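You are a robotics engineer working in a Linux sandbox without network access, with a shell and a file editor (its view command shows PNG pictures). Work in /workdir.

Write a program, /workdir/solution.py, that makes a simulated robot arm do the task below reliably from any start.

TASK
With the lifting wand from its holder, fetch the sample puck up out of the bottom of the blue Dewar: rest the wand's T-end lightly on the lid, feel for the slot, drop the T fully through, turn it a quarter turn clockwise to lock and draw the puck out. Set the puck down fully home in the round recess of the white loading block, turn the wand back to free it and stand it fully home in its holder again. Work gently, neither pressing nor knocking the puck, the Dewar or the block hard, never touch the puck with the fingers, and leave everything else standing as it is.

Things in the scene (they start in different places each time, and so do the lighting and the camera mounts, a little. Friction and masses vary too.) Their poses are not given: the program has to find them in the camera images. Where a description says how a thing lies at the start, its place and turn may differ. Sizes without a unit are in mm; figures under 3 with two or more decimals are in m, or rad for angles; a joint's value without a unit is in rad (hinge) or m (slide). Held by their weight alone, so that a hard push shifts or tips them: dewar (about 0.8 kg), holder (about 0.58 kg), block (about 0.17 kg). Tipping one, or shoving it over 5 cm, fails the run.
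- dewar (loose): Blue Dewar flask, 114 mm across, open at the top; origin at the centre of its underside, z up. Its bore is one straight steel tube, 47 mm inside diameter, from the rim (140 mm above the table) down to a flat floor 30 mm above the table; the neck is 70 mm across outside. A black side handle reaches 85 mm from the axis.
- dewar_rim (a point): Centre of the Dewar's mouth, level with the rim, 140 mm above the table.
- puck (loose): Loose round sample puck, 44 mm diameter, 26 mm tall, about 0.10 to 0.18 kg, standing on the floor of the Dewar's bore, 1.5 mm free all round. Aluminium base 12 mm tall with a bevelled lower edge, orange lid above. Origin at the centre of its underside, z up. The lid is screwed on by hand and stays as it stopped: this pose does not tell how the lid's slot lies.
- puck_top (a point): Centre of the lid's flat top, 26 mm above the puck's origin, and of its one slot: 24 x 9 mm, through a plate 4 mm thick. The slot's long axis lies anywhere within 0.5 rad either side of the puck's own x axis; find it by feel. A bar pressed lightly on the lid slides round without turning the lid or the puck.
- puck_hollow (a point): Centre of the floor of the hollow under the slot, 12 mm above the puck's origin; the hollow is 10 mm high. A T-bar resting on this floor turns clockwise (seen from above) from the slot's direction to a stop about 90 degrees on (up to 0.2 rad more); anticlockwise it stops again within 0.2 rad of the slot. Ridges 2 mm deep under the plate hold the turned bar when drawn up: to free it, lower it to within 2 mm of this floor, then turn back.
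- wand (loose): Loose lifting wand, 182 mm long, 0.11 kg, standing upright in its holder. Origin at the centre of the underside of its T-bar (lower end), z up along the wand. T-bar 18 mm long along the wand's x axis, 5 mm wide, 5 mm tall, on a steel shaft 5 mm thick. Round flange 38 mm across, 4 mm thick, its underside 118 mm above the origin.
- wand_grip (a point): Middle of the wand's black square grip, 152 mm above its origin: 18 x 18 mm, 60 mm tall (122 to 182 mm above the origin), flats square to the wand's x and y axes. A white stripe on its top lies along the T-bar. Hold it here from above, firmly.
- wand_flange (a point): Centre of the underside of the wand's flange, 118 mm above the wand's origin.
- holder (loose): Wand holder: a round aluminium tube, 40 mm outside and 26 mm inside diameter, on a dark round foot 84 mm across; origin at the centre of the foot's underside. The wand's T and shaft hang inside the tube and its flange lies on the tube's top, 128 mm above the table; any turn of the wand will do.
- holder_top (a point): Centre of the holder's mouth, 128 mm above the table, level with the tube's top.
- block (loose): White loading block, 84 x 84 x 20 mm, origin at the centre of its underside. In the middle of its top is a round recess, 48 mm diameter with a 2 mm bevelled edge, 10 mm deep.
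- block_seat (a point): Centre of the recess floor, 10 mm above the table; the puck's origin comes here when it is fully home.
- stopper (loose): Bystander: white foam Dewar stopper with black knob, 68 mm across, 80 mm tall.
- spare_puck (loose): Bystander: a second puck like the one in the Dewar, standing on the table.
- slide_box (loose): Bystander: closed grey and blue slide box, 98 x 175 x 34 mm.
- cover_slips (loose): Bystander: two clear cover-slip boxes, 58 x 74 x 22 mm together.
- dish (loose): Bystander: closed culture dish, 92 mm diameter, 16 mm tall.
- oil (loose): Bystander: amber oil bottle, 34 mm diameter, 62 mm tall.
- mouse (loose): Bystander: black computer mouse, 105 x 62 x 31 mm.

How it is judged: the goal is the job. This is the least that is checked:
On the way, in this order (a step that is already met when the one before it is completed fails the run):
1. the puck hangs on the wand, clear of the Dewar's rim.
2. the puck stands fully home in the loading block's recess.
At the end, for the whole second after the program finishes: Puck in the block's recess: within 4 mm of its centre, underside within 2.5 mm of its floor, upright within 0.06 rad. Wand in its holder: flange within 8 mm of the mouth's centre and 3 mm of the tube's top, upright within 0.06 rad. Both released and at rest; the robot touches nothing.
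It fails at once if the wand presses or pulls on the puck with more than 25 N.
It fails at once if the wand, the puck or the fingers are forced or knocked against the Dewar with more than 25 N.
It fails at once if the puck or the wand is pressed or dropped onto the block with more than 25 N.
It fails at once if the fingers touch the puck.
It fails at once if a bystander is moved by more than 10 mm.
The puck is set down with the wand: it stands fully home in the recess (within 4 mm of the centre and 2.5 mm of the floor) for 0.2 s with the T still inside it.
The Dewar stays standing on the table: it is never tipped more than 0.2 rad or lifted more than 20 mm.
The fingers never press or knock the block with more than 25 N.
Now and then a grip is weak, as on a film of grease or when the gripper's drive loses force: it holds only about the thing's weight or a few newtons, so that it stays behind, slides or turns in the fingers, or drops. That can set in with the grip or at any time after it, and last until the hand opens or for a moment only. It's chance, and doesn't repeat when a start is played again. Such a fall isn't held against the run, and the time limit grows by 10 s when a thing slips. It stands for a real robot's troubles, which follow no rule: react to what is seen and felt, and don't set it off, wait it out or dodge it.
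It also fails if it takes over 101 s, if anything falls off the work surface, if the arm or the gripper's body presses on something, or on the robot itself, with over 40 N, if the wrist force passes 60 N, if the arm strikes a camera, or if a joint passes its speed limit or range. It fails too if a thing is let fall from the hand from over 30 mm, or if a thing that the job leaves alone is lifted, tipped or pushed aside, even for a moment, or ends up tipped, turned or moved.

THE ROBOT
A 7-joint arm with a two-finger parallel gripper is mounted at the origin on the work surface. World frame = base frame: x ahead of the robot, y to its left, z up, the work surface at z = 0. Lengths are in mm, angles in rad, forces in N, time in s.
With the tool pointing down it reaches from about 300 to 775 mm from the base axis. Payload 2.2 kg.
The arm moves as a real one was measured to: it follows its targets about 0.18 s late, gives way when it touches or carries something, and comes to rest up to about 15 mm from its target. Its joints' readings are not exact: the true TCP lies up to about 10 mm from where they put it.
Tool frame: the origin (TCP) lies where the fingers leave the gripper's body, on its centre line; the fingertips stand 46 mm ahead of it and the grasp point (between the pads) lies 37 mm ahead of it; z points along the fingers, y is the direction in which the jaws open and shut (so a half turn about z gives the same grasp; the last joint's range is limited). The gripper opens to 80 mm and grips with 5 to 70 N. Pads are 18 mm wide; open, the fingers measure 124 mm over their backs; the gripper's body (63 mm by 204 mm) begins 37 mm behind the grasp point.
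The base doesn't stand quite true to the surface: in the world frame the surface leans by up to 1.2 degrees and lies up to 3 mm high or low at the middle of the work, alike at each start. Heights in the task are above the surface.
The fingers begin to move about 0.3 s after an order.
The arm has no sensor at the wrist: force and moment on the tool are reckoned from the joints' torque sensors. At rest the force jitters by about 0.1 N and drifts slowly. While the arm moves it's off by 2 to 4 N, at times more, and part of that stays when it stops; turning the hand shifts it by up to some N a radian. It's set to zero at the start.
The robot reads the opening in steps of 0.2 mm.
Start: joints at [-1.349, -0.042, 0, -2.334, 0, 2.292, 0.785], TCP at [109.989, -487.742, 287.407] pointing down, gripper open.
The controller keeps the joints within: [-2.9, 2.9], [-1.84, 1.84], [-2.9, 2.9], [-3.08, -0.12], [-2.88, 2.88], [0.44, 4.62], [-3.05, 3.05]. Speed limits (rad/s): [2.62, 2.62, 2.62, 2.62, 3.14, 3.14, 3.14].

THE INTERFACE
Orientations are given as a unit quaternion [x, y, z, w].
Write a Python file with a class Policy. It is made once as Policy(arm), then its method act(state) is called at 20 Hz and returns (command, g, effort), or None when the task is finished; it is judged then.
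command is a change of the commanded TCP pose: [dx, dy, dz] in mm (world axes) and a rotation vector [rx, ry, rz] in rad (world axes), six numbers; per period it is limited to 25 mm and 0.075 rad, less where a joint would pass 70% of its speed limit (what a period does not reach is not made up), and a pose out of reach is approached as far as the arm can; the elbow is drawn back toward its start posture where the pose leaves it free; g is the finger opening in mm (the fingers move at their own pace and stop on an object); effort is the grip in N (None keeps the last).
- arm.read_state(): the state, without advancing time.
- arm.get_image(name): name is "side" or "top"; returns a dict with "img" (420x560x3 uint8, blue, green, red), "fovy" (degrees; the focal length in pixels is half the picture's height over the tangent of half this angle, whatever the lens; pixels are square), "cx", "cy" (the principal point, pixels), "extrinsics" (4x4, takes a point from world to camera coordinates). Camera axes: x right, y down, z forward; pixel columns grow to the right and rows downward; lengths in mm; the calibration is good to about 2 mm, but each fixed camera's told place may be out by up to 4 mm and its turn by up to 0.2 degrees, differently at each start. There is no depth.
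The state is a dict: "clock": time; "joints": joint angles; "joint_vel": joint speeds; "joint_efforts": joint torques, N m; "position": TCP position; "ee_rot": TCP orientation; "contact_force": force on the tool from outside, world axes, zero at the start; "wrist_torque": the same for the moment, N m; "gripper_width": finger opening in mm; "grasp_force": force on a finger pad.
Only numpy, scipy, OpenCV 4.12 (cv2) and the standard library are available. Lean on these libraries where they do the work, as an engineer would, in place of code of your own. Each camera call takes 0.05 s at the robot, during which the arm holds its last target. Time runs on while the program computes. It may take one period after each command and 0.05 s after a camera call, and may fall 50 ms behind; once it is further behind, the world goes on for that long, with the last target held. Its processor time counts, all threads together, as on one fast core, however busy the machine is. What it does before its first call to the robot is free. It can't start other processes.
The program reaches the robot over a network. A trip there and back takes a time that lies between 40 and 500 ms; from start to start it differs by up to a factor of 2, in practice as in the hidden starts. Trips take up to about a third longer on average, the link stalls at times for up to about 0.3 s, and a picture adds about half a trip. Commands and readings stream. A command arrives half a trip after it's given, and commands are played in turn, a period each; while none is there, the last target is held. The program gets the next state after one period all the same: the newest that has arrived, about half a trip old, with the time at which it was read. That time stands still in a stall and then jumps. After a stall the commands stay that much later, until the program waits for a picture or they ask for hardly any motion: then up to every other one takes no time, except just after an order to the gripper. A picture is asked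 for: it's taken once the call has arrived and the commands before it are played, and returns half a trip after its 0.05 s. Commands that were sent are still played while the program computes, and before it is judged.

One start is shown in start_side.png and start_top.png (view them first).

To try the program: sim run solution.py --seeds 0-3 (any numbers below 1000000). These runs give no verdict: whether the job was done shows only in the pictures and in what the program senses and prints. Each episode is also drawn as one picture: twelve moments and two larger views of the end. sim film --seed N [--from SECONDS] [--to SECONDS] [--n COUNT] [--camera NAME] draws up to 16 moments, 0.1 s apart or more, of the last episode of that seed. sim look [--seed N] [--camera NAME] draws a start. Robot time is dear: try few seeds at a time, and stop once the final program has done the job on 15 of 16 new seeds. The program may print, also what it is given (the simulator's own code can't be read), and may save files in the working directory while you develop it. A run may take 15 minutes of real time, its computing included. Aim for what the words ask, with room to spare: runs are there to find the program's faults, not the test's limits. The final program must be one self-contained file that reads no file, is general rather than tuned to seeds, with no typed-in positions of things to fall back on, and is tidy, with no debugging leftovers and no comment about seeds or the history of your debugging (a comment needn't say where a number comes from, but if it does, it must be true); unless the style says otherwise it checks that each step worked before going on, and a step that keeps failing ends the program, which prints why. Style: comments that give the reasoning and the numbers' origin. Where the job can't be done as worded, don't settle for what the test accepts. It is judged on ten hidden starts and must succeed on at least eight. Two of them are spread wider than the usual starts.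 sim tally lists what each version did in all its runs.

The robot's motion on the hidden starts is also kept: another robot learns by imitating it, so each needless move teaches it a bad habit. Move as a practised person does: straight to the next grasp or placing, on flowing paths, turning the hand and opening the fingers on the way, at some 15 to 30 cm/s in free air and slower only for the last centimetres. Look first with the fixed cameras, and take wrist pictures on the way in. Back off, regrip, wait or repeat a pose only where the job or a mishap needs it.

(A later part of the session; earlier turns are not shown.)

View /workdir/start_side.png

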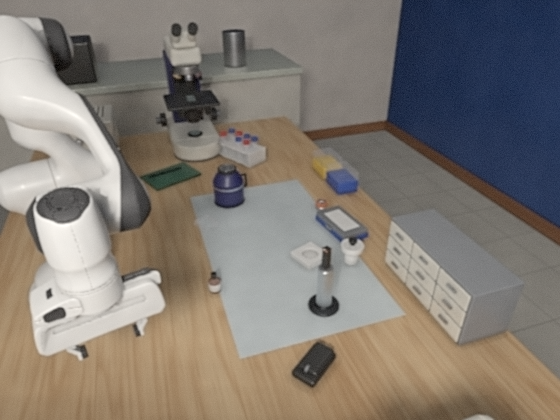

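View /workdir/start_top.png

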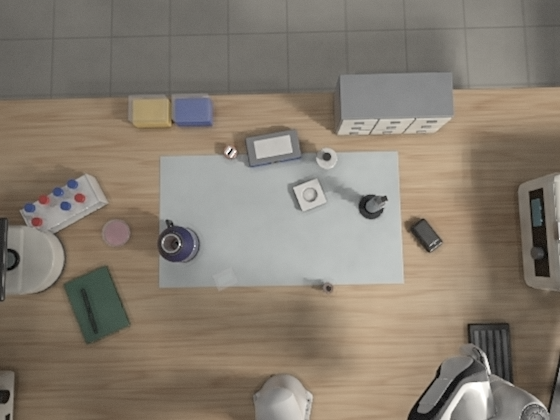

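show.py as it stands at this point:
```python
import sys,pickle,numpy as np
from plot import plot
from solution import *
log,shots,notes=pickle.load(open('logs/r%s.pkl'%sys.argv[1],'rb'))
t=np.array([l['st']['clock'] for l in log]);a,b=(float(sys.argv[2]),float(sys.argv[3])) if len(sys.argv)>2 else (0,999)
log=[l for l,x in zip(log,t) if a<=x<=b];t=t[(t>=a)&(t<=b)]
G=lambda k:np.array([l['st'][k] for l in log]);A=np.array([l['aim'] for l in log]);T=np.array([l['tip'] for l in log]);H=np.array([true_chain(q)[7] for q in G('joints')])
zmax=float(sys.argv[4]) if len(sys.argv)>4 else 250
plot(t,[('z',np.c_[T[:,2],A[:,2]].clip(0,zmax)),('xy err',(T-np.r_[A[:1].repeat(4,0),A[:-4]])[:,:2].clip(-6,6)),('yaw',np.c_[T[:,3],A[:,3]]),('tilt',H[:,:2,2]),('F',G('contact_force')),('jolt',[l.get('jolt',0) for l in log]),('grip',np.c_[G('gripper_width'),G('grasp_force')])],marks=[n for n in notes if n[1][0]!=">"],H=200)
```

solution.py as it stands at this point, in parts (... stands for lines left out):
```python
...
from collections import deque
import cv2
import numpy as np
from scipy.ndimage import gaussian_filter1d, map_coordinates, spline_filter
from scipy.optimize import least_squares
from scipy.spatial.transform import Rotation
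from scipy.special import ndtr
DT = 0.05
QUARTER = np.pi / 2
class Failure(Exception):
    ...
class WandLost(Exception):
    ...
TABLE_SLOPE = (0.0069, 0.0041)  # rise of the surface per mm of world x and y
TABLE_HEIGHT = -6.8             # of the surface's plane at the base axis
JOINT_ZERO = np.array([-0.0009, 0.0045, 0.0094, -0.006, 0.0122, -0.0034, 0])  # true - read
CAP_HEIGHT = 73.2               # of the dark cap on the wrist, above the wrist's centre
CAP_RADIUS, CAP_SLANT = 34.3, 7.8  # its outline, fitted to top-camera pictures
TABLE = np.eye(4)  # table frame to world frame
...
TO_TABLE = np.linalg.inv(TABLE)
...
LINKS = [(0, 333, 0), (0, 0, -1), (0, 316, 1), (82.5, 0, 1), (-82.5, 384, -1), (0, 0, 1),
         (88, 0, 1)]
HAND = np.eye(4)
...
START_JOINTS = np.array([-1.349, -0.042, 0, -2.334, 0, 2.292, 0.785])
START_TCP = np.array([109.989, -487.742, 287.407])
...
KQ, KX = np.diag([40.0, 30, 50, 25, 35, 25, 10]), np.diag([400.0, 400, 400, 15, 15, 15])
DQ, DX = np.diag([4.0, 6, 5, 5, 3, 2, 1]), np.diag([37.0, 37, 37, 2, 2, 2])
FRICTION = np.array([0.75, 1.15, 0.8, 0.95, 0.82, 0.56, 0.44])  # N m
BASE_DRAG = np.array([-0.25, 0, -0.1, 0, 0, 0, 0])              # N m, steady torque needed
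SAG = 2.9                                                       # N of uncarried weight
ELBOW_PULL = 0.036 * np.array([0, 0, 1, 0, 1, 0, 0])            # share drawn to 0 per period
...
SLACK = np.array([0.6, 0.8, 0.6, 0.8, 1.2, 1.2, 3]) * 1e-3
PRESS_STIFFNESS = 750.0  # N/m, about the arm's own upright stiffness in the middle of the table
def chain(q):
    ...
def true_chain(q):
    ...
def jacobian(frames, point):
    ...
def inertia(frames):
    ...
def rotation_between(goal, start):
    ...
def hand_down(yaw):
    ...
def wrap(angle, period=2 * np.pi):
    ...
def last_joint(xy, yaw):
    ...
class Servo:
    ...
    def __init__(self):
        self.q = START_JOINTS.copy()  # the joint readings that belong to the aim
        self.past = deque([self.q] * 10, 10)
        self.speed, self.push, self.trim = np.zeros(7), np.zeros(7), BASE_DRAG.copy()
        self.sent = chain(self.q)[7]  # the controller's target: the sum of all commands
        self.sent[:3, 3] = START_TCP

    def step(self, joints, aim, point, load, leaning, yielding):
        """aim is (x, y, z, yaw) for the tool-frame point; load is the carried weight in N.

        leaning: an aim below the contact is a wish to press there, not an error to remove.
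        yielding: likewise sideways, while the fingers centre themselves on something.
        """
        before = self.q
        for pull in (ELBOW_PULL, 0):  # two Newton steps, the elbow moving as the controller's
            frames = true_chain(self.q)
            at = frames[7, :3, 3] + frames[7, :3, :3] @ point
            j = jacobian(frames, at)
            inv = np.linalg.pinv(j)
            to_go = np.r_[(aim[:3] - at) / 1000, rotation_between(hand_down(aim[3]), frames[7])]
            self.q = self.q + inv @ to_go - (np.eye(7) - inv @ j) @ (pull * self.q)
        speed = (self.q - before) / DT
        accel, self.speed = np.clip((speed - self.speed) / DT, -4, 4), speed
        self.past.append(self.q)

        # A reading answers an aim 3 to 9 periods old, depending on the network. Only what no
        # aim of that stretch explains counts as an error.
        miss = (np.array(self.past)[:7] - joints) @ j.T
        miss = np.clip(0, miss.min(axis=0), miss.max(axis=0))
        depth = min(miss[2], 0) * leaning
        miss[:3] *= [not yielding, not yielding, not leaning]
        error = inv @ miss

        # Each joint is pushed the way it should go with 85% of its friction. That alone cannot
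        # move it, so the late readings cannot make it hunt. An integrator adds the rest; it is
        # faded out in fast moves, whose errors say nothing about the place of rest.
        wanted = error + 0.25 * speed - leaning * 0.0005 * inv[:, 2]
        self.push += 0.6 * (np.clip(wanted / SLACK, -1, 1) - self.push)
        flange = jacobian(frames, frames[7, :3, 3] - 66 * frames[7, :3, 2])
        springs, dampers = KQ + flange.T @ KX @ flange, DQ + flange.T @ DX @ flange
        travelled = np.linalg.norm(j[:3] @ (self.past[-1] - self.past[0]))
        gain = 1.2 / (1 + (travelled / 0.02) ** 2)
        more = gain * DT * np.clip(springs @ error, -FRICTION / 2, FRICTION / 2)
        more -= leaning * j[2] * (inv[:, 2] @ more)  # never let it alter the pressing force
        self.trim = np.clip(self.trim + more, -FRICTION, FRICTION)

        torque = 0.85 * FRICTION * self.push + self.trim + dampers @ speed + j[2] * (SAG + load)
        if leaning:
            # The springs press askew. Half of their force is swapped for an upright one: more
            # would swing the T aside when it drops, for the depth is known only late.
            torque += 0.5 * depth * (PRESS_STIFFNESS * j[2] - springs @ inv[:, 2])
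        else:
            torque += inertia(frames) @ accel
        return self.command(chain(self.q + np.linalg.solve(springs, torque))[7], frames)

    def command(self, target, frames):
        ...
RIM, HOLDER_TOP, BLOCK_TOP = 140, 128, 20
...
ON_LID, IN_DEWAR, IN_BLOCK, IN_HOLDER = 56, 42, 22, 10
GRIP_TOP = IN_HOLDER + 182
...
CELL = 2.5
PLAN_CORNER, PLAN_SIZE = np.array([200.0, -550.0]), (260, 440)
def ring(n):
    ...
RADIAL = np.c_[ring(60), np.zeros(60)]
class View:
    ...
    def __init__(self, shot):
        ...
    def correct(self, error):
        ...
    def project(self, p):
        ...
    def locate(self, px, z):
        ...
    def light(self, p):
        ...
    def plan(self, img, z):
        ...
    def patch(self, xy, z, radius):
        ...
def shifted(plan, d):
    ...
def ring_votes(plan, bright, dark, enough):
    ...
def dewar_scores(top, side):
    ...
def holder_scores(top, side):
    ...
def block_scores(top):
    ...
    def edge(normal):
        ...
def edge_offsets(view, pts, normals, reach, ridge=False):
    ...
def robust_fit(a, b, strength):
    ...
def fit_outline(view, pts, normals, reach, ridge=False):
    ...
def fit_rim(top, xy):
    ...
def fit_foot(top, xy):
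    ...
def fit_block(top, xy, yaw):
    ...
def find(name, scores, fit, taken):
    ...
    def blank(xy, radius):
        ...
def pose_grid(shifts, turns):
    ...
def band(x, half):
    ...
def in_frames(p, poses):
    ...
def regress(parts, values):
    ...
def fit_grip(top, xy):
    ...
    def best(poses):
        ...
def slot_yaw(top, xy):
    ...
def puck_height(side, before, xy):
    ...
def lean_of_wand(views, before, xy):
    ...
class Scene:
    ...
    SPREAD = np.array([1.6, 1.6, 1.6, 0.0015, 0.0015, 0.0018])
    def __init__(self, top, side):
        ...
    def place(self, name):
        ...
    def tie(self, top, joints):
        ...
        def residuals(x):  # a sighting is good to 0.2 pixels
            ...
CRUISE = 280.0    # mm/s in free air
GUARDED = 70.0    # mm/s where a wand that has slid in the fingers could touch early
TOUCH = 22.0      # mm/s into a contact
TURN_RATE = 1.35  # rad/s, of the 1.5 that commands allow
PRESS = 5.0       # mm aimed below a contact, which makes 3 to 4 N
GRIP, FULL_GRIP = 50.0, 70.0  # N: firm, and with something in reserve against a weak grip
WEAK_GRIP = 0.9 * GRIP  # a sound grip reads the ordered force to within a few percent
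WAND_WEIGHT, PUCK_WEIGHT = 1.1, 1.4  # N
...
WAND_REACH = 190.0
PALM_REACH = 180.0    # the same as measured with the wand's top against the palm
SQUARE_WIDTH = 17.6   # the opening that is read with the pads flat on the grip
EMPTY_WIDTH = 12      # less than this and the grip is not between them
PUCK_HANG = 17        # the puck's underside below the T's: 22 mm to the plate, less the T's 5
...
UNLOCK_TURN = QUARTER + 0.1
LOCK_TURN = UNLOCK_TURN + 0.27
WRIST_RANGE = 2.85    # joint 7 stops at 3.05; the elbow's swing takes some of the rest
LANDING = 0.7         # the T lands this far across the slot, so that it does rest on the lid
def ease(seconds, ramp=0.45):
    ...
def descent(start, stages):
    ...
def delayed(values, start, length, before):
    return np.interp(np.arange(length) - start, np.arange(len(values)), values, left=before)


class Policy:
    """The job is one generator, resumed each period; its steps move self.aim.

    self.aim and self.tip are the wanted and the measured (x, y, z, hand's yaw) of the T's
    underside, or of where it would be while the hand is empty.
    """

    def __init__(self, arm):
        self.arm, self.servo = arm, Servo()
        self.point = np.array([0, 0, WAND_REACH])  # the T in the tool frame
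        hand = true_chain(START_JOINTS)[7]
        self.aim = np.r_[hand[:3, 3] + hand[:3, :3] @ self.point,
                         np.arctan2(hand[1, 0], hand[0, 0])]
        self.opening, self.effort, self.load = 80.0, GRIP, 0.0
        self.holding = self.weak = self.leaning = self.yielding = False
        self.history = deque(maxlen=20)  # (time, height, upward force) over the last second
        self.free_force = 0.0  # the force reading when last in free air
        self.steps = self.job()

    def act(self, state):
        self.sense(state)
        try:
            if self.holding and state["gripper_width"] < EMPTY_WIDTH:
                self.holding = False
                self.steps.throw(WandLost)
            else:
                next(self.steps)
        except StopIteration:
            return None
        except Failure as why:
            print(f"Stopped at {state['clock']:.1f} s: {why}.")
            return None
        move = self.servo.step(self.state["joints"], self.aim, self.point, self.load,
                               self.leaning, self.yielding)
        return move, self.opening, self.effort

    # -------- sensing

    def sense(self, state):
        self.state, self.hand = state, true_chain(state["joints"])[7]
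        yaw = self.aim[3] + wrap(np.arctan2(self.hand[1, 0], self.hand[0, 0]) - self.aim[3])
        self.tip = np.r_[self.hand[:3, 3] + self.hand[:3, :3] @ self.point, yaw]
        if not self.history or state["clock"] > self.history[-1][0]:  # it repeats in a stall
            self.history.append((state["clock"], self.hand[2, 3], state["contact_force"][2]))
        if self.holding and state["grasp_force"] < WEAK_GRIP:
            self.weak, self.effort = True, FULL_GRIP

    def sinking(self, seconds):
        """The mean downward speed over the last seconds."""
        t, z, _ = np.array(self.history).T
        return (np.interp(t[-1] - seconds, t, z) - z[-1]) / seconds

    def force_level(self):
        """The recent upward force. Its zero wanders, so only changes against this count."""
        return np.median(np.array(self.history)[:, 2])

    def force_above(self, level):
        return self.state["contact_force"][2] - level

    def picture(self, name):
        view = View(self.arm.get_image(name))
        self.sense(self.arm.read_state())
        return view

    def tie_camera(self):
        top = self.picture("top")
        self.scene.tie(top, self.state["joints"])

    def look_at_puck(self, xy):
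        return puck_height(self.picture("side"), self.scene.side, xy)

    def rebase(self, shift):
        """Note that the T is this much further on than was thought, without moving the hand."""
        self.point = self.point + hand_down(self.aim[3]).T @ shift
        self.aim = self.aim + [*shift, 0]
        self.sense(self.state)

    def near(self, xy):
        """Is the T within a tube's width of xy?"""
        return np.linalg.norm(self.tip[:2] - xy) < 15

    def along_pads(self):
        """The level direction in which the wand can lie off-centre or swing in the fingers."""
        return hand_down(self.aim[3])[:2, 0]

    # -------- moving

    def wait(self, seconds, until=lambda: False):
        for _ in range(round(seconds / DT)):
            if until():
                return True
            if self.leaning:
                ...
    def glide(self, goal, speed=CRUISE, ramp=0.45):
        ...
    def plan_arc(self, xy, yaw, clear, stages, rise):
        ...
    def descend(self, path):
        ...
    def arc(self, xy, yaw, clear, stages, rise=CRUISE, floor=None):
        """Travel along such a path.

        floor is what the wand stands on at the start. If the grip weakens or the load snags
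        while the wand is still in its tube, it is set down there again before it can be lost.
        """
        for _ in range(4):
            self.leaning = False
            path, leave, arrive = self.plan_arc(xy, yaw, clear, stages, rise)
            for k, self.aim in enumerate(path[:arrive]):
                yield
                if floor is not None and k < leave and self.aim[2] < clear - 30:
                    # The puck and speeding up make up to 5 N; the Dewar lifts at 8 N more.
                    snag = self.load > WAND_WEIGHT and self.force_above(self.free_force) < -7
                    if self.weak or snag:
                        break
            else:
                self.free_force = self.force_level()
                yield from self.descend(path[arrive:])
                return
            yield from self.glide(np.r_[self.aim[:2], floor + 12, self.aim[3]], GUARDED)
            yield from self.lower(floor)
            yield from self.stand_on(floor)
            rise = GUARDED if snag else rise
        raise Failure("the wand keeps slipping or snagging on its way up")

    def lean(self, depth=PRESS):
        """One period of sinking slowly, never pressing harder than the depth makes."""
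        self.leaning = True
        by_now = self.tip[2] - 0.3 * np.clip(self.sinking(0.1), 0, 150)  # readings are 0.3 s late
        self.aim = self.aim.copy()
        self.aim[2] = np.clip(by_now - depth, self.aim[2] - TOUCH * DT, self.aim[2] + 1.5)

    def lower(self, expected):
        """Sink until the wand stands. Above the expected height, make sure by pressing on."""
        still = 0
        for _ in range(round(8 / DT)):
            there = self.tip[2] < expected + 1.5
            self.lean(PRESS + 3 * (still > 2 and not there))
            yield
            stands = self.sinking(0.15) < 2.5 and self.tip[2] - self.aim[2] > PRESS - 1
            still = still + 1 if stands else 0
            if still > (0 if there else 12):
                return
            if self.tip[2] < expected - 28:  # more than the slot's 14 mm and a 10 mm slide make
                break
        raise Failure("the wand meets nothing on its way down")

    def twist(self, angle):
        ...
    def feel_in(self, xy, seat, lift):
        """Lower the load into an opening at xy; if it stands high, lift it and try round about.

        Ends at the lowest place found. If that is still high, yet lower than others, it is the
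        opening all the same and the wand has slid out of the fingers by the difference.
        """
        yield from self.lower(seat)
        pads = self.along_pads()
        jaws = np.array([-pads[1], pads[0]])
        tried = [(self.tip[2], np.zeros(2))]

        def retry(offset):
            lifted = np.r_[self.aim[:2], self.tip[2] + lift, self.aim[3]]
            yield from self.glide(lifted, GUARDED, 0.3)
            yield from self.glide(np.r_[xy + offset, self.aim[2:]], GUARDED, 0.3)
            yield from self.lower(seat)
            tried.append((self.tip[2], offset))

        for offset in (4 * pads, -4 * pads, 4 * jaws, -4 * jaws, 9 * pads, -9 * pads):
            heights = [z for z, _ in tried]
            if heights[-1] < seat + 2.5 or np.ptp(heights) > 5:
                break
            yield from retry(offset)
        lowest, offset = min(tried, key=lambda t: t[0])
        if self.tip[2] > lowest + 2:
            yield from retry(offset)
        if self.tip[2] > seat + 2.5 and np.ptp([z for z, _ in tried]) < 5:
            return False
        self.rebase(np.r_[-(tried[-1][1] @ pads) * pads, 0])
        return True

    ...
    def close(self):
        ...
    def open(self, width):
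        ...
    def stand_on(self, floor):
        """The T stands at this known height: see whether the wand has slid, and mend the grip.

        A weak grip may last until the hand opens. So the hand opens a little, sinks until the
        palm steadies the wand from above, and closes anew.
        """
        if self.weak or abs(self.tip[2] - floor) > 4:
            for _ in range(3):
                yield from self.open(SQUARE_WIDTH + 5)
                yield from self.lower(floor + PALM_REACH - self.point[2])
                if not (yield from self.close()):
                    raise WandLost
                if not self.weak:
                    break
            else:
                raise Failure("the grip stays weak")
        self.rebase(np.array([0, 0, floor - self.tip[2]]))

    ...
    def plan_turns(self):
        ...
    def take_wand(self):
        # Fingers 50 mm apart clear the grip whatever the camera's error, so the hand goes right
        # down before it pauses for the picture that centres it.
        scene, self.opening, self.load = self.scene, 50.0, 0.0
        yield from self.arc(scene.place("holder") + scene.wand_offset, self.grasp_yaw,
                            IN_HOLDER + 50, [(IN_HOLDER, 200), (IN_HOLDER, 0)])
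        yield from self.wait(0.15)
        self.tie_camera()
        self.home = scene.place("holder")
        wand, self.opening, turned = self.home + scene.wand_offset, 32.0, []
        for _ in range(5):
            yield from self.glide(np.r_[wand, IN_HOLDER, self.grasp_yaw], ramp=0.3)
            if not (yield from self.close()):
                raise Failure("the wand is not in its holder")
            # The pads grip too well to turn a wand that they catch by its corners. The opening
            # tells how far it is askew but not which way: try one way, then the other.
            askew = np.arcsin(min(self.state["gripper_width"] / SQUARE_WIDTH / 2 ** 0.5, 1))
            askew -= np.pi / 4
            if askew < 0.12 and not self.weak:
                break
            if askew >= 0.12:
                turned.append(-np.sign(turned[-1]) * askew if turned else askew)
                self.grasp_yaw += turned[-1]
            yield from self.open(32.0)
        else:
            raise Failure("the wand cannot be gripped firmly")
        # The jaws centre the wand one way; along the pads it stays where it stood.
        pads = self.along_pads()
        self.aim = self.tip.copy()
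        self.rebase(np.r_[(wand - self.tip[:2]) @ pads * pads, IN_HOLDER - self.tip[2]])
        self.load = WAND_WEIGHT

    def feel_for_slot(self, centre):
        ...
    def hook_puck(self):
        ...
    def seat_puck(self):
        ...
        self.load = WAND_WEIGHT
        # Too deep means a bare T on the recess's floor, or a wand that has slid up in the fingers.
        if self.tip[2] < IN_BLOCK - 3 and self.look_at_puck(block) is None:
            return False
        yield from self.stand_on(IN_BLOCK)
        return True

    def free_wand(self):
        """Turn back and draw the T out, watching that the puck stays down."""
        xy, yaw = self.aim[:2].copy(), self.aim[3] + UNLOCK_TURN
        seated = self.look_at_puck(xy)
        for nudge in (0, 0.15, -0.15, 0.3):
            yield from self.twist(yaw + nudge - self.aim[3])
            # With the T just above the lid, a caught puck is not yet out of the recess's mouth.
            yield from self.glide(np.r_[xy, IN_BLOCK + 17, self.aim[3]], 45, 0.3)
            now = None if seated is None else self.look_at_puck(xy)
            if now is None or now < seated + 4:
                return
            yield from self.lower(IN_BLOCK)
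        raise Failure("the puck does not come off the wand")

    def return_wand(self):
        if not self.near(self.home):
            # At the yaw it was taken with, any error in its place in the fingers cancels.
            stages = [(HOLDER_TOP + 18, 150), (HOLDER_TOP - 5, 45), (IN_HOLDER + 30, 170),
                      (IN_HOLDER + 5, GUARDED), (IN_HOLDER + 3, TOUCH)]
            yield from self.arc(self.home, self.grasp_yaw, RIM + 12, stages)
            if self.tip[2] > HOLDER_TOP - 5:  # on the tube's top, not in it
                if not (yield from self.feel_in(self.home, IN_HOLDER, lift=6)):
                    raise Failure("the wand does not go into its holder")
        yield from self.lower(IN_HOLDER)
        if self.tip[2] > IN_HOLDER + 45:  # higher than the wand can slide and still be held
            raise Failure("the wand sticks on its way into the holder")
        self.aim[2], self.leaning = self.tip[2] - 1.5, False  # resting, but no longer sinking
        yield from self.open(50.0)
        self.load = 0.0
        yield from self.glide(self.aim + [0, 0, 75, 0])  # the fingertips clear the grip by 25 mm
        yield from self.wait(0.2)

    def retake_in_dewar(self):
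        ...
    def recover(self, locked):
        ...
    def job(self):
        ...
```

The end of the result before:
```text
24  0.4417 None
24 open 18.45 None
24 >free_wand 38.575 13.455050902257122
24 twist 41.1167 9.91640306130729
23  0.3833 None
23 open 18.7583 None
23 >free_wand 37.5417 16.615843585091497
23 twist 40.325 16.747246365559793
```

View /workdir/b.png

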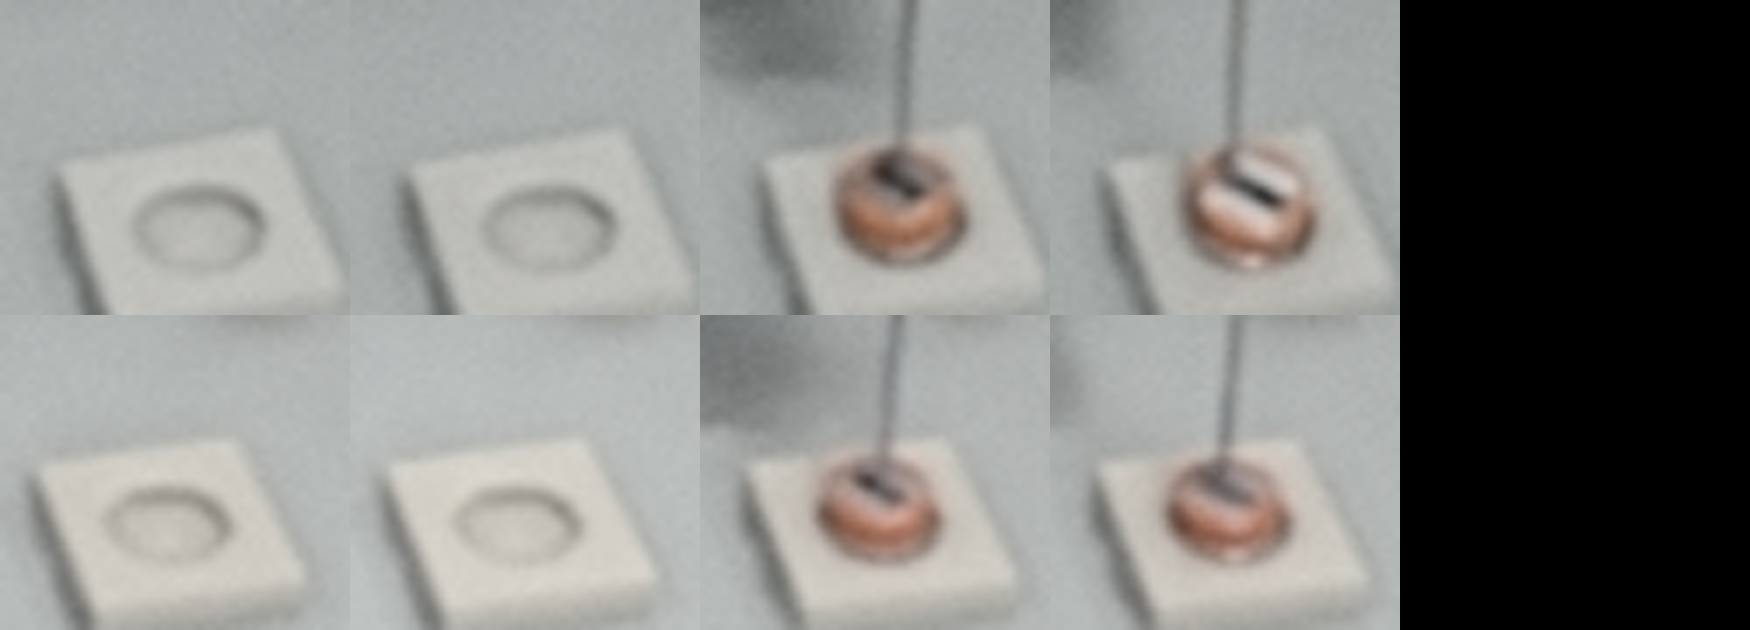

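```bash
cd /workdir; cat > t10.py <<'P'
import pickle,sys,numpy as np
from solution import *
np.set_printoptions(suppress=True,precision=1,linewidth=200)
for s in sys.argv[1:]:
    log,shots,notes=pickle.load(open('logs/r%s.pkl'%s,'rb'))
    t=np.array([l['st']['clock'] for l in log]);A=np.array([l['aim'] for l in log]);T=np.array([l['tip'] for l in log])
    t1=[n[0] for n in notes if n[1]=='>free_wand'][-1]; t2=[n[0] for n in notes if n[1]=='twist' and n[0]>t1][0]
    i1,i2=np.searchsorted(t,[t1,t2])
    rad=A[i1,:2]/np.linalg.norm(A[i1,:2]); B=np.array([rad,[-rad[1],rad[0]]])
    def tr(i):
        fr=true_chain(log[i]['q']); at=fr[7,:3,3]+fr[7,:3,:3]@log[i]['point']; j=jacobian(fr,at); f=jacobian(fr,fr[7,:3,3]-66*fr[7,:3,2])
        d=1000*j[:3]@np.linalg.solve(KQ+f.T@KX@f,log[i]['trim']); return np.r_[B@d[:2],d[2]]
    i0=np.where(T[:i1,2]>45)[0][-1]
    out=[]
    for h in (.5,3,5,8,12):
        k=i2+np.argmax(T[i2:,2]>T[i2,2]+h); out.append(B@(T[k,:2]-A[i2,:2]))
    print(s,'r%.0f'%np.linalg.norm(A[i1,:2]),'err touch',B@(T[i1,:2]-A[i1,:2]),'end twist',B@(T[i2,:2]-A[i2,:2]),'rise',*out,'| trim',tr(i0),tr(i1),tr(i2))
P
python3 t10.py 4 6 9 10 12 13 14 15 16 17 21 22 23 25; python3 show.py 25 33 38 60
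```

```text
4 r713 err touch [1.2 0.2] end twist [0.1 0.8] rise [0.2 0.4] [-0.9 -0.5] [-1.1 -0.5] [-1.3 -0.4] [-1. -0.] | trim [-0.3 -0.2 -1. ] [-0.4 -0.5 -1.1] [-1.3 -0.6 -1.4]
6 r703 err touch [1.2 0.2] end twist [0.4 0.2] rise [ 0.2 -0.3] [-0.5 -0.2] [-0.5 -0.1] [-0.2  0.2] [-0.2  0.2] | trim [-0.5 -0.1 -1.2] [ 0.1  0.3 -1.1] [-1.3  0.3 -1.6]
9 r663 err touch [0.9 0.2] end twist [0.4 0.5] rise [-0.2  0.1] [-1.  -0.3] [-1.2 -0.4] [-1.2 -0.4] [-0.7 -0.1] | trim [-0.8 -0.1 -1.2] [-0.2 -0.  -1.1] [-1.4 -0.1 -1.7]
10 r576 err touch [1.2 0.4] end twist [-0.3  0.4] rise [-0.2  0. ] [-0.6 -0.5] [-0.7 -0.8] [-0.6 -0.9] [-0.1 -0.6] | trim [-0.7 -0.2 -1.3] [-0.1 -0.3 -1.2] [-1.  -0.5 -1.8]
12 r507 err touch [ 1.1 -0.3] end twist [0.7 0.5] rise [-0.  0.] [-1.5 -0.3] [-1.7 -0.4] [-1.7 -0.5] [-1.2 -1. ] | trim [-1.  -0.4 -1.5] [-0.3 -0.5 -1.1] [-2.5 -0.6 -2.1]
13 r697 err touch [ 0.3 -0.4] end twist [0.1 0.1] rise [-0.1 -0.1] [-0.4  0.1] [-0.6  0.1] [-0.6  0.1] [-0.6  0.1] | trim [-1.7 -0.4 -1.3] [-0.4  0.3 -1.1] [-1.   0.7 -1.4]
14 r644 err touch [1.1 0.2] end twist [0.5 1. ] rise [-0.2  0.3] [-1.2 -0.8] [-1.3 -0.8] [-1.  -0.5] [-1.  -0.5] | trim [-1.5  0.4 -1.3] [-0.6  0.2 -1.2] [-1.9 -0.6 -1.6]
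15 r509 err touch [ 1.5 -0.7] end twist [0.3 1. ] rise [-1.9  0.6] [-2.5  0.4] [-2.5  0.3] [-2.  -0.1] [-2.  -0.1] | trim [-1.7 -0.8 -2.6] [-1.3 -0.1 -2.5] [-3.7 -0.8 -3.5]
16 r639 err touch [ 1.6 -0.4] end twist [0.1 0.9] rise [-1.  -0.3] [-1.9 -0.2] [-2.1  0.1] [-2.2  0.1] [-2.1 -0.5] | trim [-0.2 -1.1 -1.3] [-2.6 -0.3 -2.1] [-2.6 -0.9 -2. ]
17 r509 err touch [ 1.4 -0.1] end twist [0.3 0.3] rise [-0.8  0.5] [-2.2  0.3] [-2.3  0.1] [-2.1 -0.2] [-1.8 -0.9] | trim [-2.1 -0.1 -1.2] [-1.4 -0.1 -1.1] [-3.6 -0.3 -2.3]
21 r624 err touch [ 0.9 -0.6] end twist [0.2 1. ] rise [0.1 0. ] [-0.8 -0.6] [-1.  -0.7] [-0.6 -0.3] [-0.6 -0.3] | trim [-0.7 -0.2 -1. ] [-0.5 -0.1 -0.9] [-1.5 -0.5 -1.4]
22 r688 err touch [-0.3 -1.1] end twist [1.7 1.6] rise [0.8 0.3] [-0.3 -0.7] [-0.4 -0.6] [-0.5  0. ] [-0.5  0. ] | trim [-1.3 -0.5 -2.7] [-0.5  0.4 -2.3] [-1.3  0.2 -2.4]
23 r695 err touch [ 1.1 -0.6] end twist [0.3 1. ] rise [-1.   0.1] [-1.9  0.5] [-2.9 -1.4] [-2.9 -1.4] [-2.9 -1.4] | trim [-0.9 -2.9 -2.8] [-0.5 -1.9 -2.3] [-1.8 -0.9 -3.1]
25 r465 err touch [ 1.7 -0.4] end twist [ 1.5 -1.4] rise [-0.7 -0.4] [-3.6 -0. ] [-3.6 -0. ] [-3.6 -0. ] [-3.6 -0. ] | trim [-2.1 -0.4 -3.7] [-1.  -0.5 -3.2] [-4.4 -0.1 -3.9]
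```

```bash
cd /workdir; python3 - <<'P'
def rep(a,b):
    global s
    assert s.count(a)==1,a
    s=s.replace(a,b)
p='src/1_arm.py'; s=open(p).read()
rep("""        self.sent = chain""","""        self.free_trim = self.trim
        self.sent = chain""")
rep("""        self.trim = np.clip(self.trim + more, -FRICTION, FRICTION)
""","""        # What it gathers against a contact is dropped with the contact; kept, it would swing the
        # T up to 3 mm aside just as that rises into the slot.
        self.trim = np.clip((self.trim if leaning else self.free_trim) + more, -FRICTION, FRICTION)
        self.free_trim = self.free_trim if leaning else self.trim
""")
open(p,'w').write(s)
p='src/3_job.py'; s=open(p).read()
rep("""            yield from self.glide(np.r_[self.aim[:2], floor + 12, self.aim[3]], GUARDED)
""","""            if self.aim[2] > floor + 12:
                yield from self.glide(np.r_[self.aim[:2], floor + 12, self.aim[3]], GUARDED)
""")
rep("def lean(self, depth=PRESS):","def lean(self, depth=PRESS, speed=TOUCH):")
rep("self.aim[2] - TOUCH * DT, self.aim[2] + 1.5)","self.aim[2] - speed * DT, self.aim[2] + 1.5)")
rep("def lower(self, expected):","def lower(self, expected, speed=TOUCH):")
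rep("self.lean(PRESS + 3 * (still > 2 and not there))","self.lean(PRESS + 3 * (still > 2 and not there), speed)")
rep("""                yield from self.lower(floor + PALM_REACH - self.point[2])
""","""                # The palm is a hard stop: met at full touching speed it knocks with 12 N.
                yield from self.lower(floor + PALM_REACH - self.point[2], TOUCH / 2)
""")
rep("""        pads = self.along_pads()
        jaws = np.array([-pads[1], pads[0]])
""","""        pads, jaws = self.along_pads(), self.along_jaws()
""")
rep("""    # -------- moving
""","""    def along_jaws(self):
        return hand_down(self.aim[3])[:2, 1]

    # -------- moving
""")
a=s.index("    def free_wand"); b=s.index("    def return_wand")
s=s[:a]+'''    def free_wand(self):
        """Turn back and draw the T out, watching that the puck stays as it is.

        If it does not, the T has caught the plate: it is off the slot's middle, or askew.
        """
        yield from self.twist(UNLOCK_TURN)
        xy, yaw = self.aim[:2].copy(), self.aim[3]
        pads, jaws = self.along_pads(), self.along_jaws()
        for shift, turn in ((0, 0), (4 * pads, 0), (-4 * pads, 0), (4 * jaws, 0), (-4 * jaws, 0),
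                            (0, 0.25), (0, -0.25)):
            if np.any(shift) or turn:
                yield from self.lower(IN_BLOCK)
                self.aim[:2] = xy + shift
                yield from self.twist(yaw + turn - self.aim[3])
            seated = self.look_at_puck(xy)
            # With the T just above the lid, a caught puck is not yet out of the recess's mouth.
            yield from self.glide(np.r_[self.aim[:2], IN_BLOCK + 18, self.aim[3]], 45, 0.3)
            if seated is None:  # the block is hidden from the side camera
                return
            # A puck at rest reads the same to 0.5 mm. A tilted one glints and may read lower.
            now = self.look_at_puck(xy)
            if now is not None and abs(now - seated) < 2:
                return
        raise Failure("the puck does not come off the wand")

'''+s[b:]
open(p,'w').write(s)
P
cat src/1_arm.py src/2_vision.py src/3_job.py > solution.py
cat > t11.py <<'P'
import pickle,sys,numpy as np,cv2,solution
from solution import *
def ph(side,before,xy):
    z = np.arange(-5.0, 75)
    pts = [*xy, 0] + np.arange(-24, 25)[:, None, None] * [1, 0, 0] + z[:, None] * [0, 0, 1]
    px = side.project(pts).astype(np.float32)
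    now, empty = (cv2.remap(np.log((v.bgr[..., 2] + 10) / (v.bgr[..., 1] + 10)), px, None, cv2.INTER_LINEAR) for v in (side, before))
    orange = np.clip((now - np.maximum(empty, np.median(empty)) - 0.1) / 0.05, 0, 1)
    return '%.1f(%d)'%(np.average(z, weights=orange.sum(axis=0)+1e-9),orange.sum())
for s in sys.argv[1:]:
    log,shots,notes=pickle.load(open('logs/r%s.pkl'%s,'rb'))
    t=np.array([l['st']['clock'] for l in log])
    t1=[n[0] for n in notes if n[1]=='>free_wand'][-1]; xy=log[np.searchsorted(t,t1)]['aim'][:2]
    print(s,*[ph(View(im),View(shots[1][1]),xy) for n,im,st,note in shots[2:-2] if n=='side' and st['clock']>t1-.1])
P
python3 t11.py 1 7 4 6 9 10 12 13 14 15 16 17 21 22 23 24 25
```

```text
1 21.6(1317) 21.0(1289)
7 22.5(985) 31.3(1158) 21.9(1009)
4 22.4(1467) 21.4(1381)
6 26.8(1099) 26.8(1084)
9 23.1(510) 22.5(482)
10 25.0(714) 25.0(738)
12 22.0(846) 22.4(908)
13 22.8(1303) 22.9(1270)
14 22.8(1331) 22.7(1312)
15 22.4(1259) 22.1(1170)
16 22.9(1324) 21.9(1249)
17 23.2(1217) 23.1(1228)
21 26.5(246) 25.5(217)
22 24.2(628) 24.2(604)
23 15.6(1206) 15.6(1182)
24 17.7(1470) 12.4(1057)
25 25.8(1157) 26.0(1207)
```

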